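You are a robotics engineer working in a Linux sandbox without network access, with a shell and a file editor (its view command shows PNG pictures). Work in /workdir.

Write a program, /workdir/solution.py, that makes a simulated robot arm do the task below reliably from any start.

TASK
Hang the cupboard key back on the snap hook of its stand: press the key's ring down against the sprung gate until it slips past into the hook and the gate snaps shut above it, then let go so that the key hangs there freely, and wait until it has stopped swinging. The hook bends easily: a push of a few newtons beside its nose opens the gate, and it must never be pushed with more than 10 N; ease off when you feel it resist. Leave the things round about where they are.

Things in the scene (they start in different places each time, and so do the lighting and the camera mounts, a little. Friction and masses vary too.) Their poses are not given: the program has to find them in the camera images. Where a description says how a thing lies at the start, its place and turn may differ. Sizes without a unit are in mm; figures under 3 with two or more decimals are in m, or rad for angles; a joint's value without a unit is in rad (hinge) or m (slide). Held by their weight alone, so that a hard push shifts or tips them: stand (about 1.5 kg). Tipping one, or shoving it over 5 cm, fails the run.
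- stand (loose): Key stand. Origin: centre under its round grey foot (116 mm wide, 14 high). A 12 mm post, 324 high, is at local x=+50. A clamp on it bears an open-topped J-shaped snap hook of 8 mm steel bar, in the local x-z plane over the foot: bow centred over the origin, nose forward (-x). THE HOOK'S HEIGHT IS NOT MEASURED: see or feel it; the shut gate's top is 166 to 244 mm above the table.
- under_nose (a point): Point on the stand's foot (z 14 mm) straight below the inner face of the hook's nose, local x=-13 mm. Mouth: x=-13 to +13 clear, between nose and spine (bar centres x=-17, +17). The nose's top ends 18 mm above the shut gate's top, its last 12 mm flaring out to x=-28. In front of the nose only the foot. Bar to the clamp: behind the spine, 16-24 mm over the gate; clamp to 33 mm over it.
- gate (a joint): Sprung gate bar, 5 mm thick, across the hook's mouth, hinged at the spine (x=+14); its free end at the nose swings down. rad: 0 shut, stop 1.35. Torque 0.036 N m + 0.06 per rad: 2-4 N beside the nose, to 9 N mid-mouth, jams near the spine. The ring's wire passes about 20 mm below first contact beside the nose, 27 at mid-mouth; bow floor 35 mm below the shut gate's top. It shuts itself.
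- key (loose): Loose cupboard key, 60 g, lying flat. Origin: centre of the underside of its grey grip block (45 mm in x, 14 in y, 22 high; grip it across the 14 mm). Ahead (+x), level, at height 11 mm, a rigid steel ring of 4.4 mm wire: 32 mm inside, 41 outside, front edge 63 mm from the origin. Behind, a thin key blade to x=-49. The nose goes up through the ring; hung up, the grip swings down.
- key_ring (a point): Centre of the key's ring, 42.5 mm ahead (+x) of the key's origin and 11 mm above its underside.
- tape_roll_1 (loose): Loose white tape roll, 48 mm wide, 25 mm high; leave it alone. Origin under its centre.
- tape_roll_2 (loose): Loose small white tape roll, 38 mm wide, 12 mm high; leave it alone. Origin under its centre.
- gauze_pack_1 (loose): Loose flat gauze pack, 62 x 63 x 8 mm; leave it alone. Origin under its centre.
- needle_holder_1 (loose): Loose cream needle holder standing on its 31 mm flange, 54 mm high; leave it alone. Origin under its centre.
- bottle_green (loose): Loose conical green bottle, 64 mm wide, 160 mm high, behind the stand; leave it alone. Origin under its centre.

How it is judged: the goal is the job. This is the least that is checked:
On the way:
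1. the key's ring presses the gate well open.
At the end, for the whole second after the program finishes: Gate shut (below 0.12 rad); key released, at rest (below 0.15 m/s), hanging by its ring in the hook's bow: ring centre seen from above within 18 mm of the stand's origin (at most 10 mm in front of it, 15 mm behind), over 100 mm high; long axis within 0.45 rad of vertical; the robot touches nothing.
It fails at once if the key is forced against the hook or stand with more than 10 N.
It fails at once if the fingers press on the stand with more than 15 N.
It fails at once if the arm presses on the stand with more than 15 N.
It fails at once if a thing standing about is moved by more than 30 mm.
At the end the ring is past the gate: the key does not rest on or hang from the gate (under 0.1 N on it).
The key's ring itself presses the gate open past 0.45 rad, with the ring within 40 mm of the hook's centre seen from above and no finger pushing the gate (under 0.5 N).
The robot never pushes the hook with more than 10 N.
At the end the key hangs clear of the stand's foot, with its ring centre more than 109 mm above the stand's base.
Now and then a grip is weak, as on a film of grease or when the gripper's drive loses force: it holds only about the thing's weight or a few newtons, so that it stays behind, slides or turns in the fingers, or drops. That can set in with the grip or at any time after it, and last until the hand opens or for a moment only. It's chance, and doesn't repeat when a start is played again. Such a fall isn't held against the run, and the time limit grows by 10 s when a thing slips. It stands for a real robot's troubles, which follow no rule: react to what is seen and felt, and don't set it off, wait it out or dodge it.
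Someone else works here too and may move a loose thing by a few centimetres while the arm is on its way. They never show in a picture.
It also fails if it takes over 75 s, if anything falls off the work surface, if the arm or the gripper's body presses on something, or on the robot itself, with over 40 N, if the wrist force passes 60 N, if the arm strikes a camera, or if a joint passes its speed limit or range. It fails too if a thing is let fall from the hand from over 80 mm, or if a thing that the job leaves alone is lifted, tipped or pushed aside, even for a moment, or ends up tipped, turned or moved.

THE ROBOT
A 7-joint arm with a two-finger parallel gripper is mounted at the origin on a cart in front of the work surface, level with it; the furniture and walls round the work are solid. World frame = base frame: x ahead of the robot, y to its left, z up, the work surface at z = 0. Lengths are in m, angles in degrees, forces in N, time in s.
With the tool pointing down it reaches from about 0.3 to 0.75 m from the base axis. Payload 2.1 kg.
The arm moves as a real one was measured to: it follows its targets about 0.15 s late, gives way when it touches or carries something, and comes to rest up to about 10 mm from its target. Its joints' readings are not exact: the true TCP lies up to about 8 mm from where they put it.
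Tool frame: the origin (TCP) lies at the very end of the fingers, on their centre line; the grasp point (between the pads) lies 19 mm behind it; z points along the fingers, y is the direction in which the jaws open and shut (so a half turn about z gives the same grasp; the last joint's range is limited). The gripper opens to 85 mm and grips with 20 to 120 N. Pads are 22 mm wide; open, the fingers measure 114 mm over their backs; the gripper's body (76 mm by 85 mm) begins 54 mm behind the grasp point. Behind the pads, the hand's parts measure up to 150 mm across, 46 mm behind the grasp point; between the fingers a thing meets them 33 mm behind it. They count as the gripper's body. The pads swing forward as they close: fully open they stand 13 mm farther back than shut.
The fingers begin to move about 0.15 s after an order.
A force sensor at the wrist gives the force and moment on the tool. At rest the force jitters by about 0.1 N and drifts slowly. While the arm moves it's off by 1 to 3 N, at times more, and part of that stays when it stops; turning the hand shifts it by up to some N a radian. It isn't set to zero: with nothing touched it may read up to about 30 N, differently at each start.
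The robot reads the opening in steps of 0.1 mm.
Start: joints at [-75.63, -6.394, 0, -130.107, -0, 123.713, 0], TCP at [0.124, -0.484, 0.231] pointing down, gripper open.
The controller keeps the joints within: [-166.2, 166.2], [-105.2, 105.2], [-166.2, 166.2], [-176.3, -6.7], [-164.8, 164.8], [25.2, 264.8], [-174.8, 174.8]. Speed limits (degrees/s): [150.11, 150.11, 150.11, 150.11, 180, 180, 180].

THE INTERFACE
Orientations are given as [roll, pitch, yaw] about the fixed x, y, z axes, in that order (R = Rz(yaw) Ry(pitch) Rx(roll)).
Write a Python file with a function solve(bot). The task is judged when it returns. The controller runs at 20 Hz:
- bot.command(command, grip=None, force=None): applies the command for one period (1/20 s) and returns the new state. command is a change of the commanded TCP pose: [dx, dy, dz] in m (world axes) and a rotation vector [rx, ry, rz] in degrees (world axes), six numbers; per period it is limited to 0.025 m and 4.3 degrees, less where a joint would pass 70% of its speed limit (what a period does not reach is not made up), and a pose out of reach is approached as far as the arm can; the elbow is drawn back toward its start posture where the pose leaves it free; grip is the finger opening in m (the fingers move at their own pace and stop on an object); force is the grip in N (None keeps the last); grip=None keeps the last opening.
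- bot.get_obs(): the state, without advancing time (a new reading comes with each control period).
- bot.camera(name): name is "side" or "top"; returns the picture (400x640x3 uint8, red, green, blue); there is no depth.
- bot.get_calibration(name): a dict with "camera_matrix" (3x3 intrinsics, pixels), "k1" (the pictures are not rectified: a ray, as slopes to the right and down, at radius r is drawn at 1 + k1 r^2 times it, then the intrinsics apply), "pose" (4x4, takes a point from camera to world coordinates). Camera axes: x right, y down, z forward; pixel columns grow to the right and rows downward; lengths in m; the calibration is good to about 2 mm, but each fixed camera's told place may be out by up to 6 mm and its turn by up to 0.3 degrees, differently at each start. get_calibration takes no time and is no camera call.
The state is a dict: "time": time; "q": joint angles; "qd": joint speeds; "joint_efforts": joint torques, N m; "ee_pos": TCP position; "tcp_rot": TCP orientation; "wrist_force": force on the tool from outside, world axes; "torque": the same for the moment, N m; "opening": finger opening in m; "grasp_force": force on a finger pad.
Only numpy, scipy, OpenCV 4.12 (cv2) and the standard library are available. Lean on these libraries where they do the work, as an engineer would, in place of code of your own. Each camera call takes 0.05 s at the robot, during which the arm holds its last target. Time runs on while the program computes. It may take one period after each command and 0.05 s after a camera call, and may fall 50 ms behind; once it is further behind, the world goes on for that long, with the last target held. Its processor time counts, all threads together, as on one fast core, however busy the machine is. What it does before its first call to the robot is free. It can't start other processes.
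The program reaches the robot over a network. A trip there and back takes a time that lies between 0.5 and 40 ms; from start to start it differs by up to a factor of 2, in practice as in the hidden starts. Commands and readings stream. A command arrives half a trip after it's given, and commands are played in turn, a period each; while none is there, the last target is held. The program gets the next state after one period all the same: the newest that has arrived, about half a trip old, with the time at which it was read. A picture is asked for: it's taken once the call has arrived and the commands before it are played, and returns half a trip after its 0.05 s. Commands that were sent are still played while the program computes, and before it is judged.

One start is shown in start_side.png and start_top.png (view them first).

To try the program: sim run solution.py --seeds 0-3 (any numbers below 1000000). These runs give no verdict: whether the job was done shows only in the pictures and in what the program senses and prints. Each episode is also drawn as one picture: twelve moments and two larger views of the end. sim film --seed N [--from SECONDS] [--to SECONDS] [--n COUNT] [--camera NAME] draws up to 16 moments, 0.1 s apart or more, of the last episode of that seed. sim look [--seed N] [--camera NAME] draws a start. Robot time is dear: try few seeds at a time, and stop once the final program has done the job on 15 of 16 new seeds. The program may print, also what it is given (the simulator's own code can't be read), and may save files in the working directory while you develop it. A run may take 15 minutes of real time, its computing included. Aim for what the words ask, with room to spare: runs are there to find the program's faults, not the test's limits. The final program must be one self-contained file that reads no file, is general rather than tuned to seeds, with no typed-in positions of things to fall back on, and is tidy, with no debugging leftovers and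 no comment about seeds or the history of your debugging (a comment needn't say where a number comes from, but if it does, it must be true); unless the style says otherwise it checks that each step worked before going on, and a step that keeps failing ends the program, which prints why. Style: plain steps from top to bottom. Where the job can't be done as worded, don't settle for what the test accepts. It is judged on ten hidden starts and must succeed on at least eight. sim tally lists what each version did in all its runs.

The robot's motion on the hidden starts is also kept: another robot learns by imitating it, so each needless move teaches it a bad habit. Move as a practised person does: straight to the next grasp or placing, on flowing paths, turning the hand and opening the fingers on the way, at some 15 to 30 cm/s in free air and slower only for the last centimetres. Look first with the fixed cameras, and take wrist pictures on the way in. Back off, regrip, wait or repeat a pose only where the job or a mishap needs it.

View /workdir/start_side.png

View /workdir/start_top.png

```bash
cd /workdir; ls -la; sim --help; sim run --help; sim look --help; sim film --help; nproc; python3 -c "import matplotlib; print(matplotlib.__version__)"
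```

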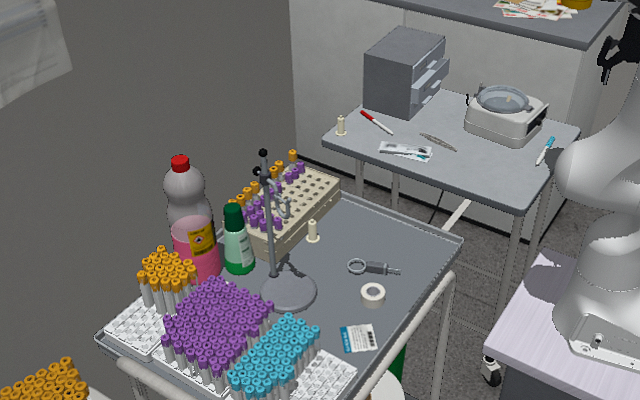

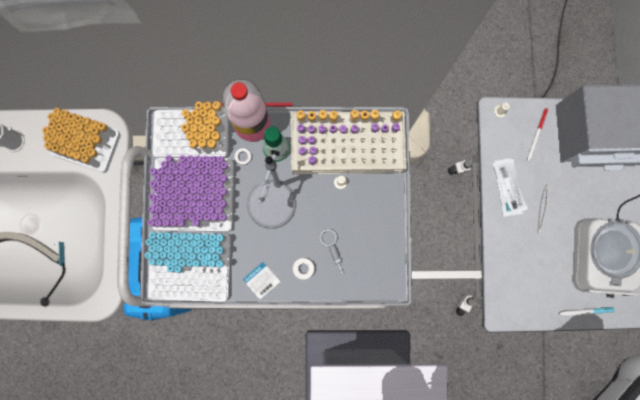

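```text
total 816
drwxr-xr-x  3 agent agent   4096 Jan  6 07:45 .
drwxr-xr-x 23 root  root    4096 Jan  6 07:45 ..
drwxr-xr-x  2 agent agent   4096 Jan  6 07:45 pics
-rw-r--r--  1 agent agent 437269 Jan  1  1970 start_side.png
-rw-r--r--  1 agent agent 382259 Jan  1  1970 start_top.png
usage: sim [-h] {run,look,film,tally} ...

positional arguments:
  {run,look,film,tally}

options:
  -h, --help            show this help message and exit
usage: sim run [-h] [--seeds SEEDS] [--film] program

positional arguments:
  program

options:
  -h, --help     show this help message and exit
  --seeds SEEDS
  --film
usage: sim look [-h] [--seed SEED] [--camera CAMERA]

options:
  -h, --help       show this help message and exit
  --seed SEED
  --camera CAMERA
usage: sim film [-h] [--seed SEED] [--from START] [--to STOP] [--n N]
                [--camera CAMERA]

options:
  -h, --help       show this help message and exit
  --seed SEED
  --from START
  --to STOP
  --n N
  --camera CAMERA
4
Traceback (most recent call last):
  File "<string>", line 1, in <module>
    import matplotlib; print(matplotlib.__version__)
    ^^^^^^^^^^^^^^^^^
ModuleNotFoundError: No module named 'matplotlib'
```

```bash
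cd /workdir; mkdir -p dev data; cat > dev/grab.py <<'E'
import numpy as np, cv2, pickle, time
def solve(bot):
    o=bot.get_obs()
    d={'obs':o}
    for n in('side','top'):
        d[n]=[bot.camera(n) for _ in range(3)]; d[n+'_cal']=bot.get_calibration(n)
    print(o); print(d['side_cal']); print(d['top_cal'])
    pickle.dump(d,open('/workdir/data/s_%d.pkl'%(time.time()*1000),'wb'))
E
time sim run dev/grab.py --seeds 0-1; ls data pics; sim look --seed 2; sim tally
```

```text
seed 0: ran (1.76 s)
  peaks (forces smoothed over 0.04 s; joint_speed as a share of its limit): {'wrist_N': 0.05, 'joint_speed': 0.0}
  printed:
    {'time': 0.0, 'q': array([-7.56318412e+01, -6.43810253e+00,  2.68705192e-03, -1.30162353e+02,
           -4.73968576e-06,  1.23702768e+02,  2.64891401e-03]), 'qd': array([-0.0939203 , -0.05631349, -0.06960322, -0.00885637,  0.05834357,
            0.14220703,  0.00956277]), 'joint_efforts': array([-1.76291680e-02, -2.67311482e+01, -9.00942709e-02,  2.29302511e+01,
            6.60429223e-01,  2.42610032e+00, -1.28749894e-02]), 'ee_pos': array([ 0.12400487, -0.48399214,  0.23124628]), 'tcp_rot': array([ 1.79999694e+02,  2.14822433e-02, -7.56318175e+01]), 'wrist_force': array([  3.76388222,   7.31843508, -12.26375294]), 'torque': array([ 0.2424692 , -0.00804911,  0.06757536]), 'grasp_force': 0.0, 'opening': 0.085386}
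    {'camera_matrix': array([[679.56824669,   0.        , 323.00164412],
           [  0.        , 679.56824669, 207.75379126],
           [  0.        ,   0.        ,   1.        ]]), 'k1': 0.04462537908046662, 'pose': array([[-0.83280286, -0.34392438,  0.43376886, -0.08657345],
           [-0.55343929,  0.53429254, -0.63893382,  0.99086963],
           [-0.01201455, -0.77217064, -0.63530162,  0.99959412],
           [ 0.        ,  0.        ,  0.        ,  1.        ]])}
    {'camera_matrix': array([[632.17506009,   0.        , 320.90667817],
           [  0.        , 632.17506009, 201.36890433],
           [  0.        ,   0.        ,   1.        ]]), 'k1': -0.14209373690443525, 'pose': array([[ 0.00265961, -0.99395074,  0.1097946 ,  0.36614967],
           [-0.99999478, -0.0028452 , -0.00153375,  0.17224876],
           [ 0.00183686, -0.10978995, -0.99395311,  1.4634961 ],
           [ 0.        ,  0.        ,  0.        ,  1.        ]])}
seed 1: ran (1.76 s)
  peaks (forces smoothed over 0.04 s; joint_speed as a share of its limit): {'wrist_N': 0.05, 'joint_speed': 0.0}
  printed:
    {'time': 0.0, 'q': array([-7.56301414e+01, -6.43654473e+00,  3.16493421e-04, -1.30164045e+02,
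            4.75440290e-04,  1.23707264e+02, -7.10916363e-04]), 'qd': array([-0.08002139, -0.02101523,  0.1117351 ,  0.07336892,  0.07027449,
            0.07006082,  0.03679328]), 'joint_efforts': array([-1.51733882e-02, -2.67128749e+01, -8.13096132e-02,  2.29520035e+01,
            6.76706877e-01,  2.43311856e+00, -1.31611007e-02]), 'ee_pos': array([ 0.12400294, -0.48399954,  0.23122621]), 'tcp_rot': array([-1.79999640e+02,  2.02359141e-02, -7.56293798e+01]), 'wrist_force': array([ 1.11311328, -6.91680617, -3.16075375]), 'torque': array([ 0.0191238 , -0.01572996,  0.0237    ]), 'grasp_force': 0.0, 'opening': 0.085386}
    {'camera_matrix': array([[679.56824669,   0.        , 323.00164412],
           [  0.        , 679.56824669, 207.75379126],
           [  0.        ,   0.        ,   1.        ]]), 'k1': 0.04462537908046662, 'pose': array([[-0.84298987, -0.34567068,  0.41216484, -0.06899115],
           [-0.53789984,  0.54970939, -0.63912703,  0.99586124],
           [-0.00564341, -0.76048101, -0.64933565,  1.02279668],
           [ 0.        ,  0.        ,  0.        ,  1.        ]])}
    {'camera_matrix': array([[632.17506009,   0.        , 320.90667817],
           [  0.        , 632.17506009, 201.36890433],
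           [  0.        ,   0.        ,   1.        ]]), 'k1': -0.14209373690443525, 'pose': array([[-0.01925232, -0.99617013,  0.08529024,  0.3659259 ],
           [-0.99980245,  0.01876033, -0.00656635,  0.16155816],
           [ 0.00494113, -0.08539981, -0.99633451,  1.45901235],
           [ 0.        ,  0.        ,  0.        ,  1.        ]])}
2 run
data:
s_1799221636229.pkl
s_1799221636366.pkl

pics:
picture: /workdir/pics/look_1.png
version 1, dev/grab.py: 2 runs, on seeds 0-1; peak wrist force 0 N, highest fall 0 mm, largest shift of a thing to be left alone 0 mm
The program as it stands hasn't run.

real	0m18.836s
user	0m0.047s
sys	0m0.027s
```

```bash
cd /workdir; cat > dev/grab.py <<'E'
import numpy as np, cv2, pickle, time
def solve(bot):
    o=bot.get_obs()
    d={'obs':o}
    for n in('side','top'):
        d[n]=[bot.camera(n) for _ in range(3)]; d[n+'_cal']=bot.get_calibration(n)
    pickle.dump(d,open('/workdir/data/s_%d.pkl'%(time.time()*1000),'wb'))
E
time sim run dev/grab.py --seeds 2-11 | tail -5; ls data
cat > dev/common.py <<'E'
import numpy as np, cv2, pickle, glob
def load(): return [pickle.load(open(f,'rb')) for f in sorted(glob.glob('/workdir/data/s_*.pkl'))]
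def proj(cal,P):
    T=cal['pose'];K=cal['camera_matrix'];c=(np.asarray(P,float)-T[:3,3])@T[:3,:3]
    s=c[...,:2]/c[...,2:];s=s*(1+cal['k1']*(s**2).sum(-1,keepdims=True))
    return s*K[0,0]+K[:2,2]
E
cat > dev/v1.py <<'E'
from common import *
D=load()
for n,box in(('top',(200,90,420,310)),('side',(200,120,470,370))):
    t=[cv2.resize(d[n][0][box[1]:box[3],box[0]:box[2],::-1],None,fx=2,fy=2,interpolation=cv2.INTER_CUBIC) for d in D]
    cv2.imwrite(f'/workdir/pics/all_{n}.png',np.vstack([np.hstack(t[i:i+4]) for i in range(0,12,4)]))
E
cd dev; python3 v1.py
```

View /workdir/pics/all_top.png

View /workdir/pics/all_side.png

```text
seed 10: ran (1.82 s)
  peaks (forces smoothed over 0.04 s; joint_speed as a share of its limit): {'wrist_N': 0.05, 'joint_speed': 0.0}
seed 11: ran (1.84 s)
  peaks (forces smoothed over 0.04 s; joint_speed as a share of its limit): {'wrist_N': 0.05, 'joint_speed': 0.0}
10 run
s_1799221636229.pkl
s_1799221636366.pkl
s_1799221679799.pkl
s_1799221687317.pkl
s_1799221687785.pkl
s_1799221688670.pkl
s_1799221699214.pkl
s_1799221711655.pkl
s_1799221712677.pkl
s_1799221719105.pkl
s_1799221720522.pkl
s_1799221723872.pkl

real	1m10.155s
user	0m0.044s
sys	0m0.022s
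```

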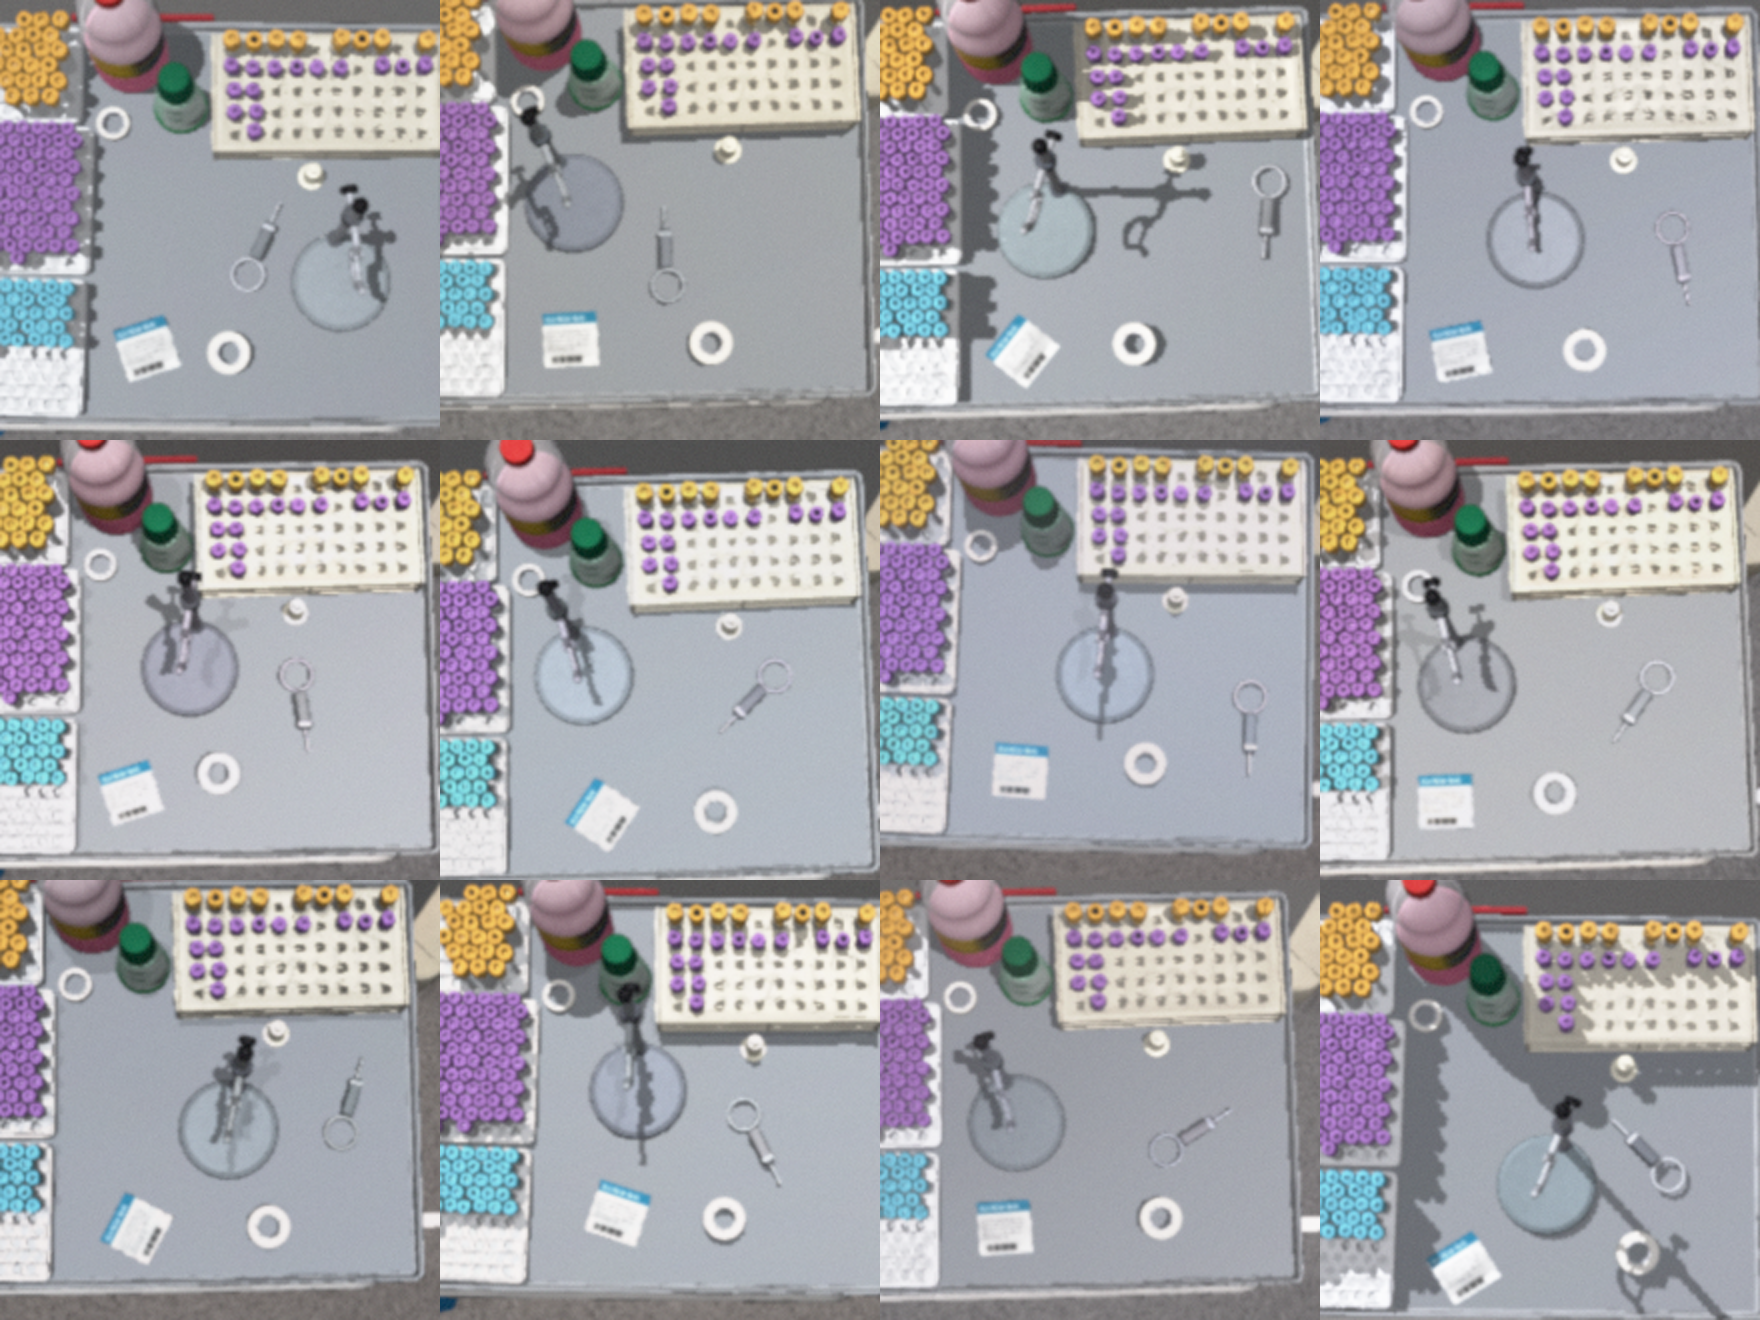

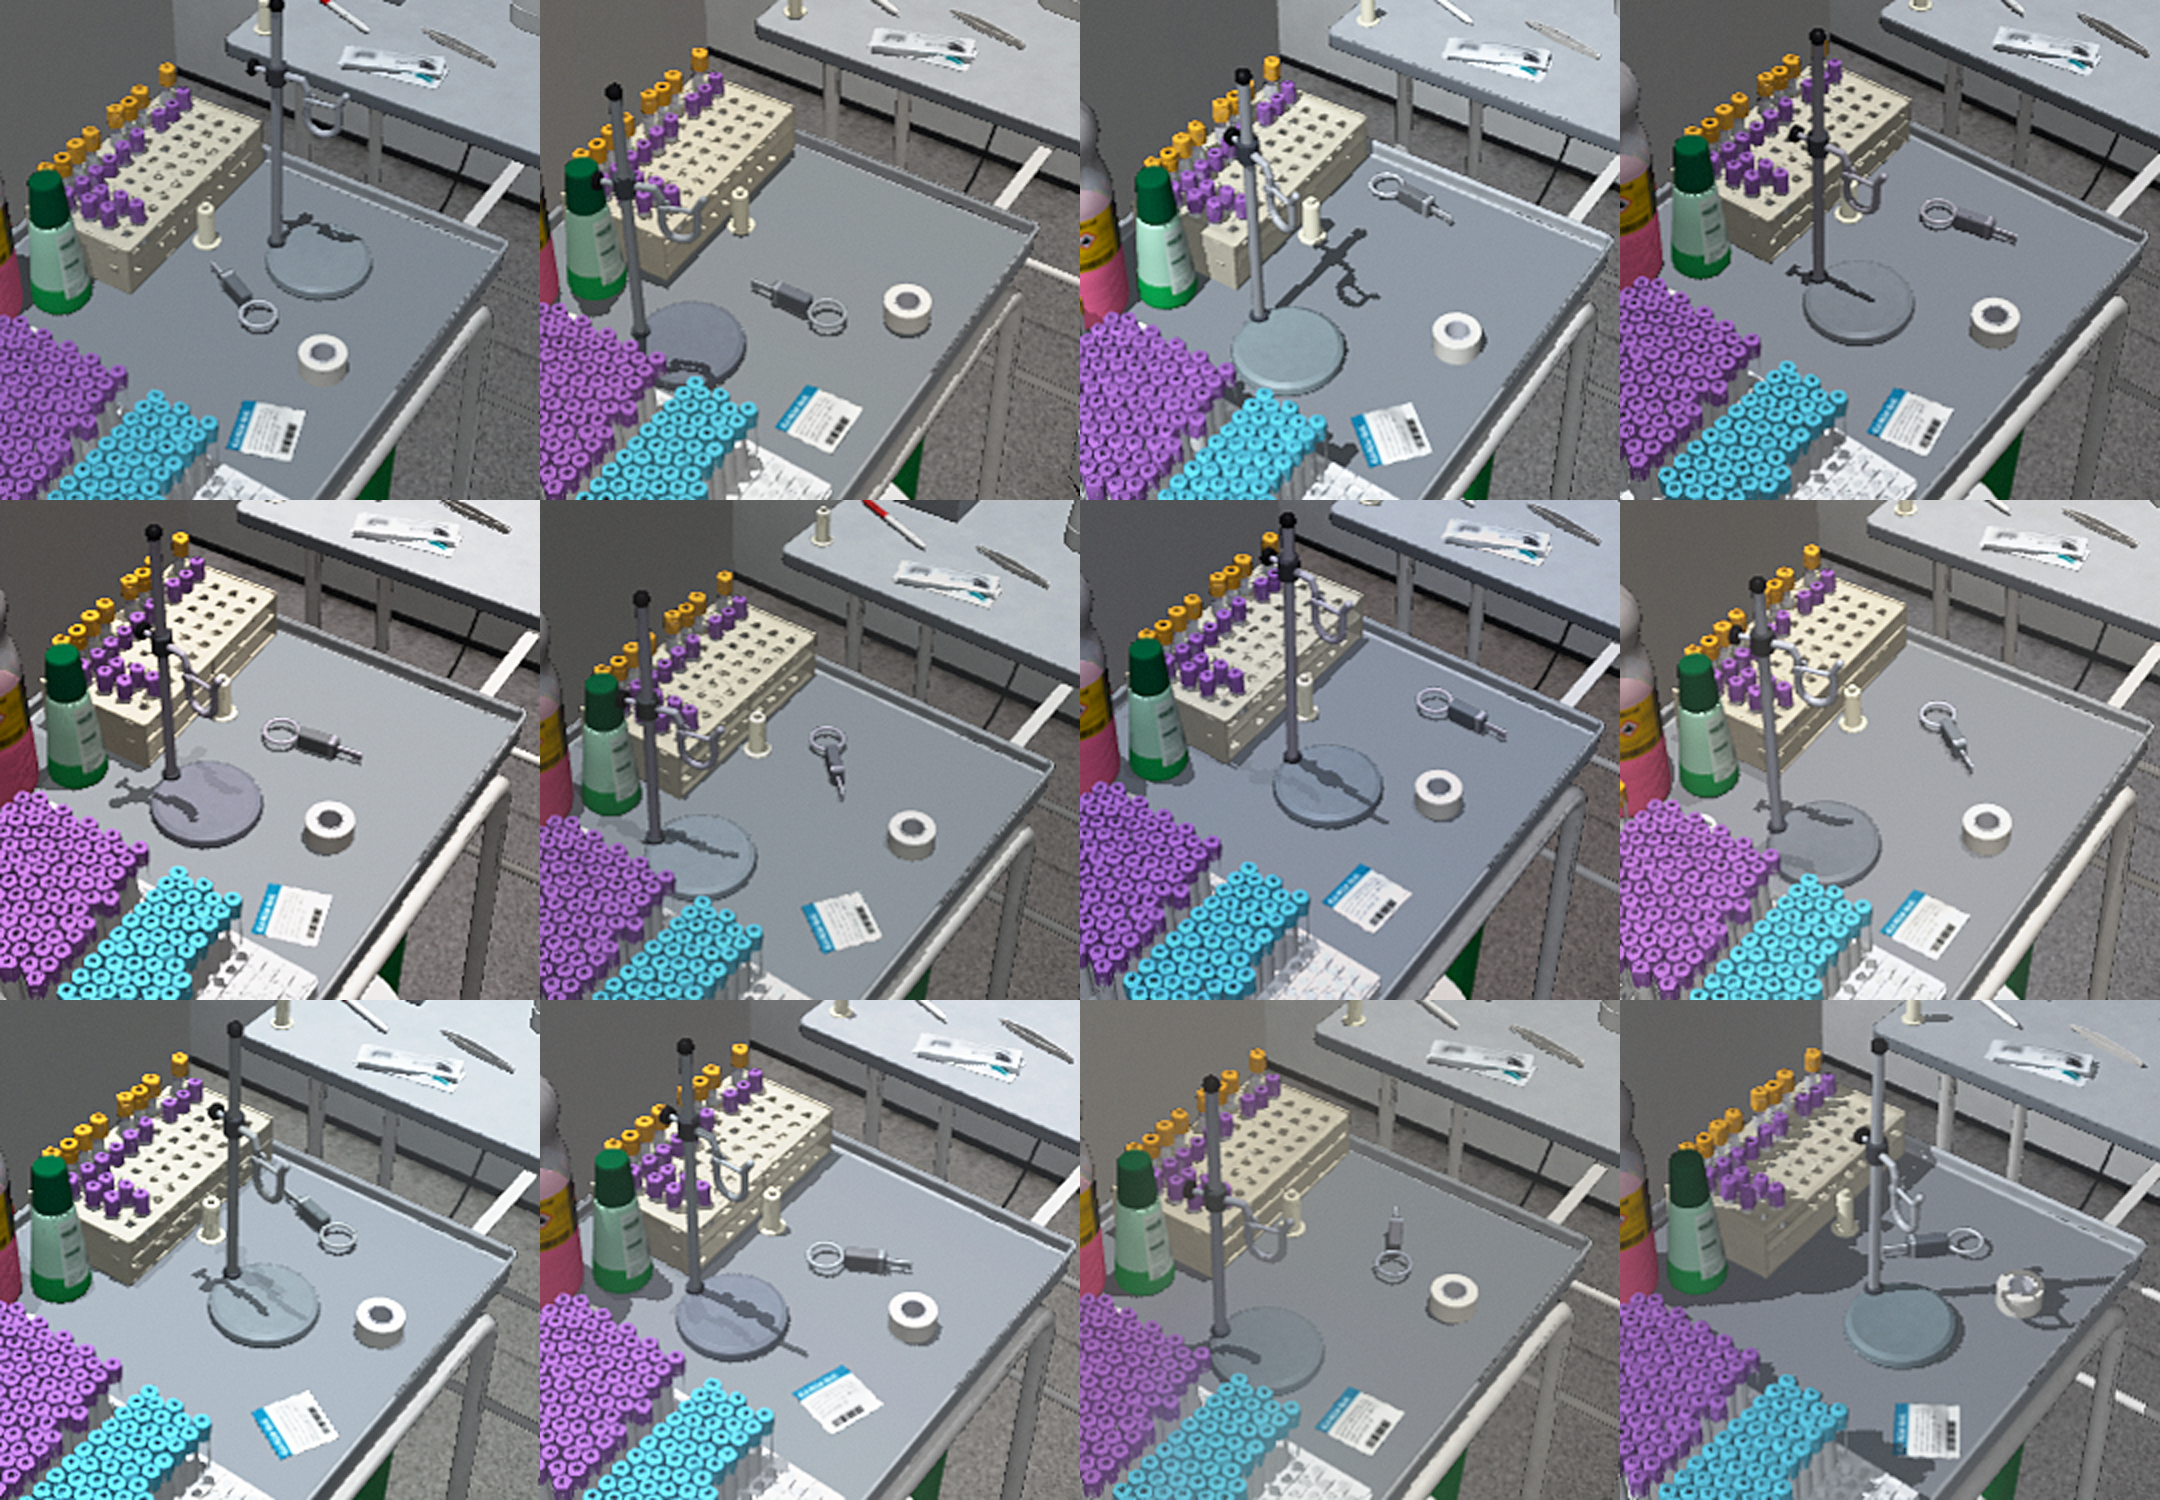

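```bash
cd /workdir/dev; cat > v2.py <<'E'
from common import *
D=load()
def crop(im,c,w,h,s):
    return cv2.resize(cv2.getRectSubPix(im[:,:,::-1].copy(),(w,h),(float(int(c[0]))+.5,float(int(c[1]))+.5)),None,fx=s,fy=s,interpolation=cv2.INTER_CUBIC)
rows=[]
ids=[0,7,8,10]
side=lambda i,x,y:((x-540*(i%4))/2+200,(y-500*(i//4))/2+120)
top=lambda i,x,y:((x-440*(i%4))/2+200,(y-440*(i//4))/2+90)
rows.append([crop(D[i]['side'][0],side(i,*p),70,70,7) for i,p in zip(ids,[(300,80),(1785,650),(250,1140),(1240,1200)])])
rows.append([crop(D[i]['side'][0],side(i,*p),70,70,7) for i,p in zip(ids,[(240,295),(1945,735),(320,1220),(1395,1245)])])
rows.append([crop(D[i]['top'][0],top(i,*p),70,70,7) for i,p in zip(ids,[(350,250),(1450,640),(240,1090),(1000,1090)])])
rows.append([crop(D[i]['top'][0],top(i,*p),70,70,7) for i,p in zip(ids,[(255,250),(1645,700),(345,1105),(1190,1135)])])
cv2.imwrite('/workdir/pics/z.png',np.vstack([np.hstack(r) for r in rows]))
for d in D[:12]:
    print([np.std(d[n][0].astype(float)-d[n][1]).round(2) for n in('side','top')],d['side_cal']['k1'],d['top_cal']['pose'][:3,3])
E
python3 v2.py
```

View /workdir/pics/z.png

```text
[np.float64(2.14), np.float64(2.2)] 0.04462537908046662 [0.36614967 0.17224876 1.4634961 ]
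[np.float64(2.14), np.float64(2.22)] 0.04462537908046662 [0.3659259  0.16155816 1.45901235]
[np.float64(2.04), np.float64(2.21)] 0.04462537908046662 [0.35219782 0.1540336  1.48788132]
[np.float64(2.19), np.float64(2.24)] 0.04462537908046662 [0.36744813 0.15360748 1.48279823]
[np.float64(2.13), np.float64(2.27)] 0.04462537908046662 [0.34253509 0.15994942 1.48561829]
[np.float64(2.18), np.float64(2.25)] 0.04462537908046662 [0.36811597 0.15976489 1.45561009]
[np.float64(2.15), np.float64(2.26)] 0.04462537908046662 [0.35031515 0.14122576 1.48651643]
[np.float64(2.09), np.float64(2.26)] 0.04462537908046662 [0.34140675 0.16640273 1.47747444]
[np.float64(2.06), np.float64(2.31)] 0.04462537908046662 [0.36724587 0.17048378 1.45573352]
[np.float64(2.04), np.float64(2.23)] 0.04462537908046662 [0.34013646 0.15515946 1.48286441]
[np.float64(2.12), np.float64(2.22)] 0.04462537908046662 [0.35514689 0.15622624 1.48937764]
[np.float64(2.09), np.float64(2.17)] 0.04462537908046662 [0.34345308 0.15847156 1.45694324]
```

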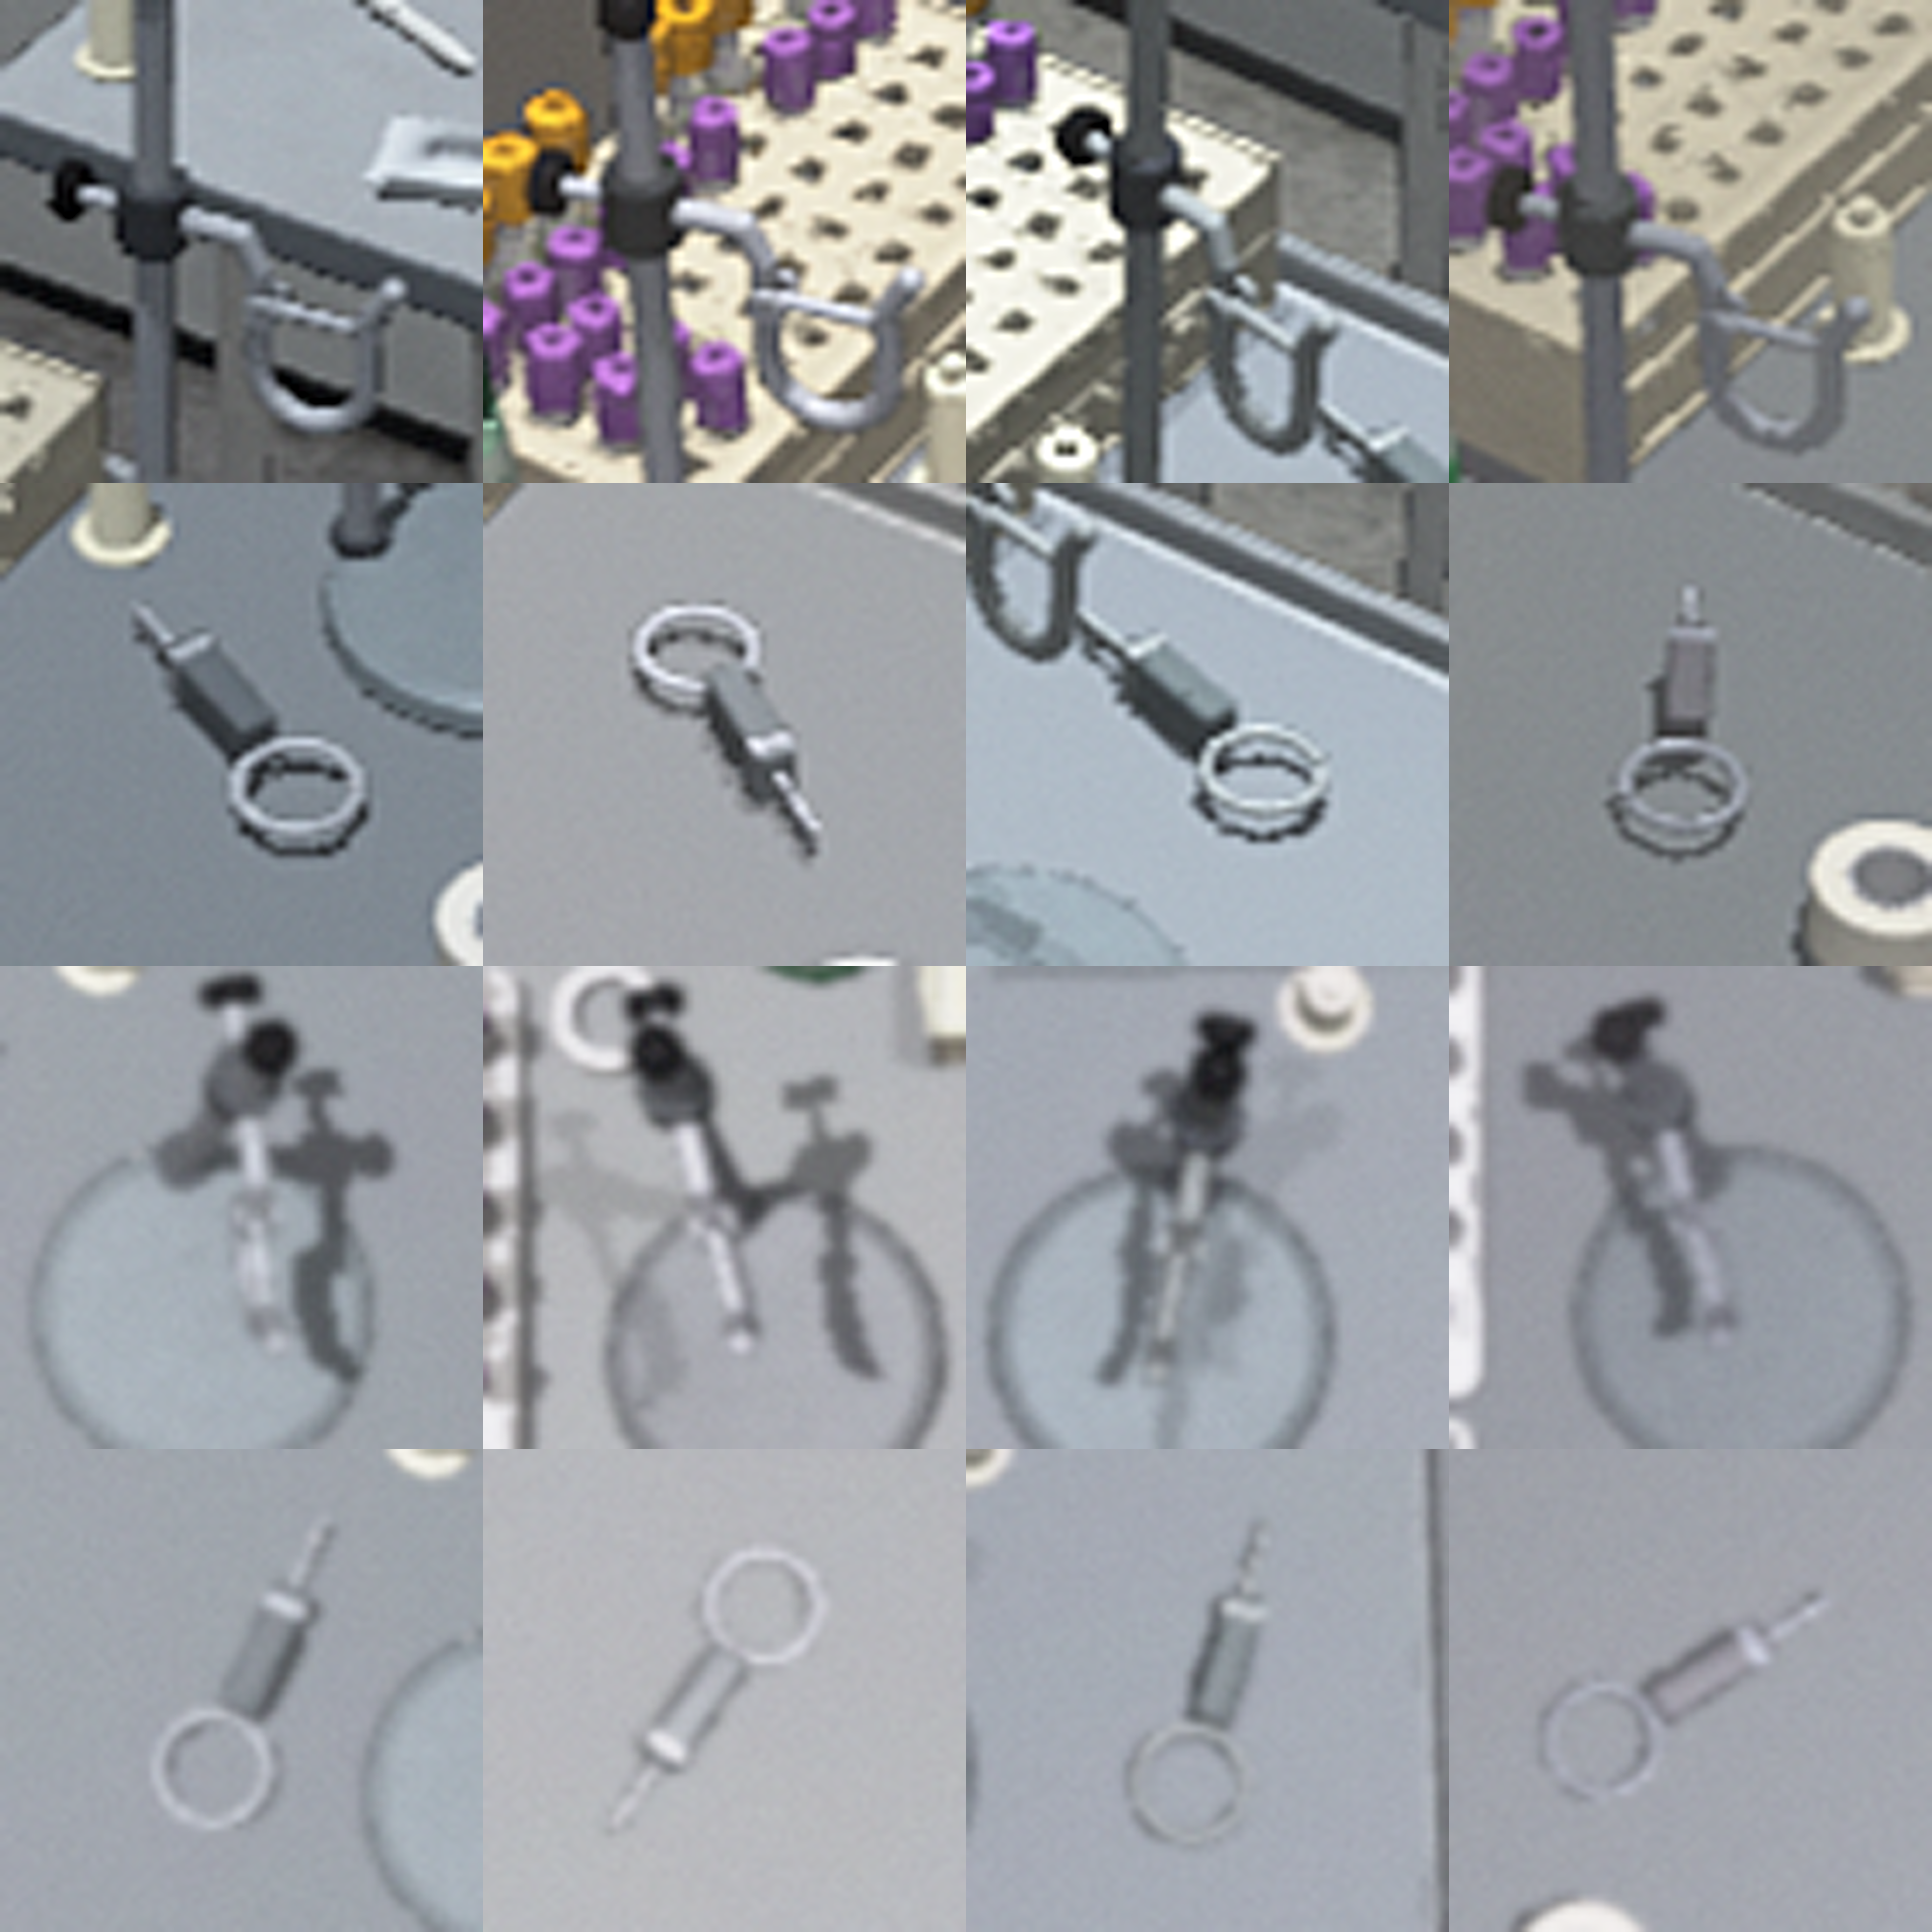

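```bash
cd /workdir/dev; cat > vis.py <<'E'
import numpy as np, cv2
from scipy.spatial.transform import Rotation
cv2.setNumThreads(1)
MM = 1e-3
RING_X, RING_R, WIRE_R = 42.5 * MM, 18.2 * MM, 2.2 * MM
TABLE = ((0.30, 0.70), (-0.12, 0.36))


def rot(axis, degrees):
    return Rotation.from_euler(axis, degrees, degrees=True).as_matrix()


# ---------------------------------------------------------------- outline models
# A model has a row per sample, in the thing's own frame: point (3), direction of the
# outline (3), distance of the outline from the point (1), weight (1).

def outline(path, radius=0.0, step=4.0, weight=1.0):
    """Samples along a polyline in mm: a sharp edge, or both flanks of a round bar."""
    path = np.asarray(path, float)
    along = np.r_[0, np.cumsum(np.linalg.norm(np.diff(path, axis=0), axis=1))]
    s = np.linspace(0, along[-1], max(2, round(along[-1] / step) + 1))
    ends = np.stack([np.interp(s, along, c) for c in path.T], 1)
    mid, way = (ends[1:] + ends[:-1]) / 2, np.diff(ends, axis=0)
    way /= np.linalg.norm(way, axis=1, keepdims=True)
    one = np.ones(len(mid))
    return np.vstack([np.c_[mid * MM, way, one * r * MM, one * weight] for r in {radius, -radius}])


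def circle(centre, radius, start=0, stop=360, plane=(0, 1)):
    a = np.radians(np.linspace(start, stop, 49))
    points = np.tile(np.asarray(centre, float), (len(a), 1))
    points[:, plane[0]] += radius * np.cos(a)
    points[:, plane[1]] += radius * np.sin(a)
    return points


def placed(model, position, rotation):
    return np.c_[model[:, :3] @ rotation.T + position, model[:, 3:6] @ rotation.T, model[:, 6:]]


def ball(centre, radius, weight):
    return np.vstack([np.c_[[np.array(centre) * MM], [[np.cos(a), np.sin(a), 0]], radius * MM, weight]
                      for a in np.linspace(0, 2 * np.pi, 12, endpoint=False)])


FOOT = outline(circle((0, 0, 12), 57), step=8)
POST = np.vstack([outline([(50, 0, 30), (50, 0, 315)], 6, step=14), ball((50, 0, 324), 8, 2)])
HOOK = np.vstack([
    outline(np.vstack([[(-28, 0, 14), (-17, 0, 2)], circle((0, 0, -22), 17, 180, 360, (0, 2)),
                       [(17, 0, 6), (22, 0, 20), (38, 0, 20)]]), 4),
    outline([(-12, 0, -2.5), (12, 0, -2.5)], 2.5),
    outline([(50, 0, 10), (50, 0, 30)], 11),
    outline([(62, 0, 20), (74, 0, 20)], 3),
    outline([(80, -8, 20), (80, 8, 20)], 4)])
RING = outline(circle((0, 0, 0), RING_R / MM), WIRE_R / MM)
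BLADE = outline([(-91, 0, 0), (-67, 0, 0)], 1.5)
BLOCK = outline([(-65, -7, 11), (-20, -7, 11), (-20, 7, 11), (-65, 7, 11), (-65, -7, 11)])
KEY = np.vstack([RING, BLADE, BLOCK])


class Camera:
    def __init__(self, calibration):
        self.K, self.k1, self.pose = (calibration[k] for k in ("camera_matrix", "k1", "pose"))
        self.shift = np.zeros(2)

    def project(self, points):
        local = (points - self.pose[:3, 3]) @ self.pose[:3, :3]
        slope = local[:, :2] / local[:, 2:]
        slope *= 1 + self.k1 * (slope ** 2).sum(1, keepdims=True)
        return slope * self.K[0, 0] + self.K[:2, 2] + self.shift, self.K[0, 0] / local[:, 2]

    def draw(self, model):
        """Pixel of each sample, and the doubled-angle code of the outline's normal there."""
        pixel, scale = self.project(model[:, :3])
        way = self.project(model[:, :3] + MM * model[:, 3:6])[0] - pixel
        length = np.linalg.norm(way, axis=1) + 1e-9
        nx, ny = -way[:, 1] / length, way[:, 0] / length
        weight = model[:, 7] * np.minimum(1, 2 * length / (scale * MM))
        return (pixel + np.c_[nx, ny] * (model[:, 6] * scale)[:, None],
                np.c_[nx * nx - ny * ny, 2 * nx * ny] * weight[:, None])


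class View:
    """Edge directions of one picture, enlarged twice, within the part that shows the work."""
    def __init__(self, camera, picture, box):
        self.camera = camera
        self.corner = box[0]
        (x0, y0), (x1, y1) = box
        crop = picture[y0:y1, x0:x1].astype(np.float32)
        self.crop=crop
        big = cv2.resize(crop, None, fx=2, fy=2, interpolation=cv2.INTER_CUBIC)
        gx, gy = (cv2.Sobel(big, -1, dx, 1 - dx, scale=0.25) for dx in (1, 0))
        total = lambda a: cv2.transform(a, np.full((1, 3), 1 / 3))
        xx, yy, xy = total(gx * gx), total(gy * gy), total(gx * gy)
        root = np.sqrt(xx + yy + 9)
        gain = 1 / (root * (root + 10))
        self.fine = cv2.merge([(xx - yy) * gain, 2 * xy * gain])
        self.coarse = cv2.GaussianBlur(self.fine, (0, 0), 1.6)

    def match(self, pixels, codes, coarse):
        """Edge evidence for each row of pixels (tries x samples x 2)."""
        at = (2 * (pixels - self.corner) + 0.5).astype(np.float32)
        found = cv2.remap(self.coarse if coarse else self.fine, at, None, cv2.INTER_LINEAR)
        return found.reshape(len(at), -1) @ codes.astype(np.float32).ravel()


def make_box(camera):
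    corners = np.array([(x, y, z) for x in TABLE[0] for y in TABLE[1] for z in (0, 0.34)])
    pixels = camera.project(corners)[0]
    return np.clip([pixels.min(0), pixels.max(0)], 0, (640, 400)).astype(int)
E
cat > t0.py <<'E'
from common import *
from vis import *
import time
from scipy.optimize import minimize
D=load()
def sc(views,m,coarse):
    return sum(v.match(p[None],c,coarse)[0] for v in views for p,c in [v.camera.draw(m)])
def stand(p):
    R=rot('z',p[2]); return np.vstack([placed(np.vstack([FOOT,POST]),[p[0],p[1],0],R),placed(HOOK,[p[0],p[1],p[3]],R)])
tiles=[];res=[]
for d in D:
    cams={n:Camera(d[n+'_cal']) for n in('top','side')}
    t=time.time();V={n:View(c,d[n][0],make_box(c)) for n,c in cams.items()};t=time.time()-t
    g=np.stack(np.meshgrid(np.arange(*TABLE[0],.003),np.arange(*TABLE[1],.003),[0]),-1).reshape(-1,3)
    p,c=cams['top'].draw(placed(FOOT,[.5,.12,0],np.eye(3)))
    px=cams['top'].project((g[:,None]+FOOT[None,:,:3]).reshape(-1,3))[0].reshape(len(g),-1,2)
    xy=g[V['top'].match(px,c,True).argmax()]
    best=max((sc([V['top']],stand([*xy[:2],y,h]),True),y,h) for y in range(-60,60,3) for h in(.17,.19,.21,.23))
    yaw=best[1]
    sh=np.stack(np.meshgrid(np.arange(-12,12.),np.arange(-12,12.)),-1).reshape(-1,2)
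    p,c=cams['side'].draw(placed(np.vstack([FOOT,POST]),xy,rot('z',yaw)))
    s=sh[V['side'].match(p+sh[:,None],c,True).argmax()];cams['side'].shift=s
    h=max((sc(V.values(),stand([*xy[:2],yaw,h]),True),h) for h in np.arange(.16,.25,.002))[1]
    x0=np.r_[xy[:2],yaw,h,s];S=np.array([.001,.001,1,.001,.5,.5])
    def f(u):
        q=x0+u*S;cams['side'].shift=q[4:];return -sc(V.values(),stand(q),False)
    r=minimize(f,np.zeros(6),method='Nelder-Mead',options=dict(initial_simplex=np.vstack([np.zeros(6),2*np.eye(6)])));f(r.x);q=x0+r.x*S
    print(q.round(4),-r.fun,t,np.degrees(np.arctan2(q[1],q[0])).round());res.append(q)
    # rectified view on the hook's plane
    xs,zs=np.meshgrid(np.arange(-50,100,.25),np.arange(150,-60,-.25))
    P=np.c_[xs.ravel(),0*xs.ravel(),zs.ravel()]*MM@rot('z',q[2]).T+[q[0],q[1],q[3]]
    m=cams['side'].project(P)[0].reshape(*xs.shape,2).astype(np.float32)
    tiles.append(cv2.remap(d['side'][0][:,:,::-1],m,None,cv2.INTER_CUBIC))
pickle.dump(res,open('st.pkl','wb'))
avg=np.mean(tiles,0); avg=np.clip((avg-30)*1.5,0,255).astype(np.uint8)[360:]
avg=cv2.resize(avg,None,fx=2,fy=2)
for x in range(-50,100,10):
    for z in range(-60,60,10): cv2.circle(avg,((x+50)*8,(60-z)*8),2,(0,0,255) if x and z else (0,255,0),-1)
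cv2.imwrite('/workdir/pics/avg.png',avg)
cv2.imwrite('/workdir/pics/z.png',cv2.resize(np.vstack([np.hstack(tiles[i:i+6]) for i in(0,6)]),None,fx=.5,fy=.5))
E
OMP_NUM_THREADS=1 python3 t0.py
```

View /workdir/pics/z.png

View /workdir/pics/avg.png

```text
[ 0.4602  0.054  10.9078  0.2304  1.5071  9.2413] 128.2618408203125 0.16381216049194336 7.0
[ 0.5167  0.2749 19.9013  0.2007  1.5063  1.1739] 140.57913208007812 0.027965068817138672 28.0
[  0.5042   0.2467 -15.9871   0.2225  -2.6655   5.8875] 149.7540283203125 0.028090238571166992 26.0
[ 0.4866  0.1903  4.2679  0.1828 -1.4457  2.4365] 164.07278442382812 0.029694557189941406 21.0
[  0.5131   0.2161 -11.0819   0.1805  -1.2389   3.8923] 155.96986389160156 0.027445554733276367 23.0
[ 0.5202  0.261  12.9043  0.1853 -2.55    4.6328] 130.85220336914062 0.029723405838012695 27.0
[ 0.4898  0.1706 -8.3581  0.2524 -1.9813  3.5184] 145.5088348388672 0.031200170516967773 19.0
[ 0.4984  0.2567 12.6762  0.2434  0.9831  0.8578] 147.1121063232422 0.030475139617919922 27.0
[  0.4709   0.1477 -14.2536   0.2005  -1.4613   4.8196] 155.0746307373047 0.03252243995666504 17.0
[ 0.5336  0.228  -2.3366  0.2168  0.1192 10.3667] 162.19342041015625 0.030692577362060547 23.0
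[ 0.4894  0.2605 12.5476  0.1803 -2.0394  6.5819] 131.91946411132812 0.03417205810546875 28.0
[  0.4373   0.1773 -21.1944   0.1881  -8.0559   0.5409] 155.99319458007812 0.03233480453491211 22.0
```

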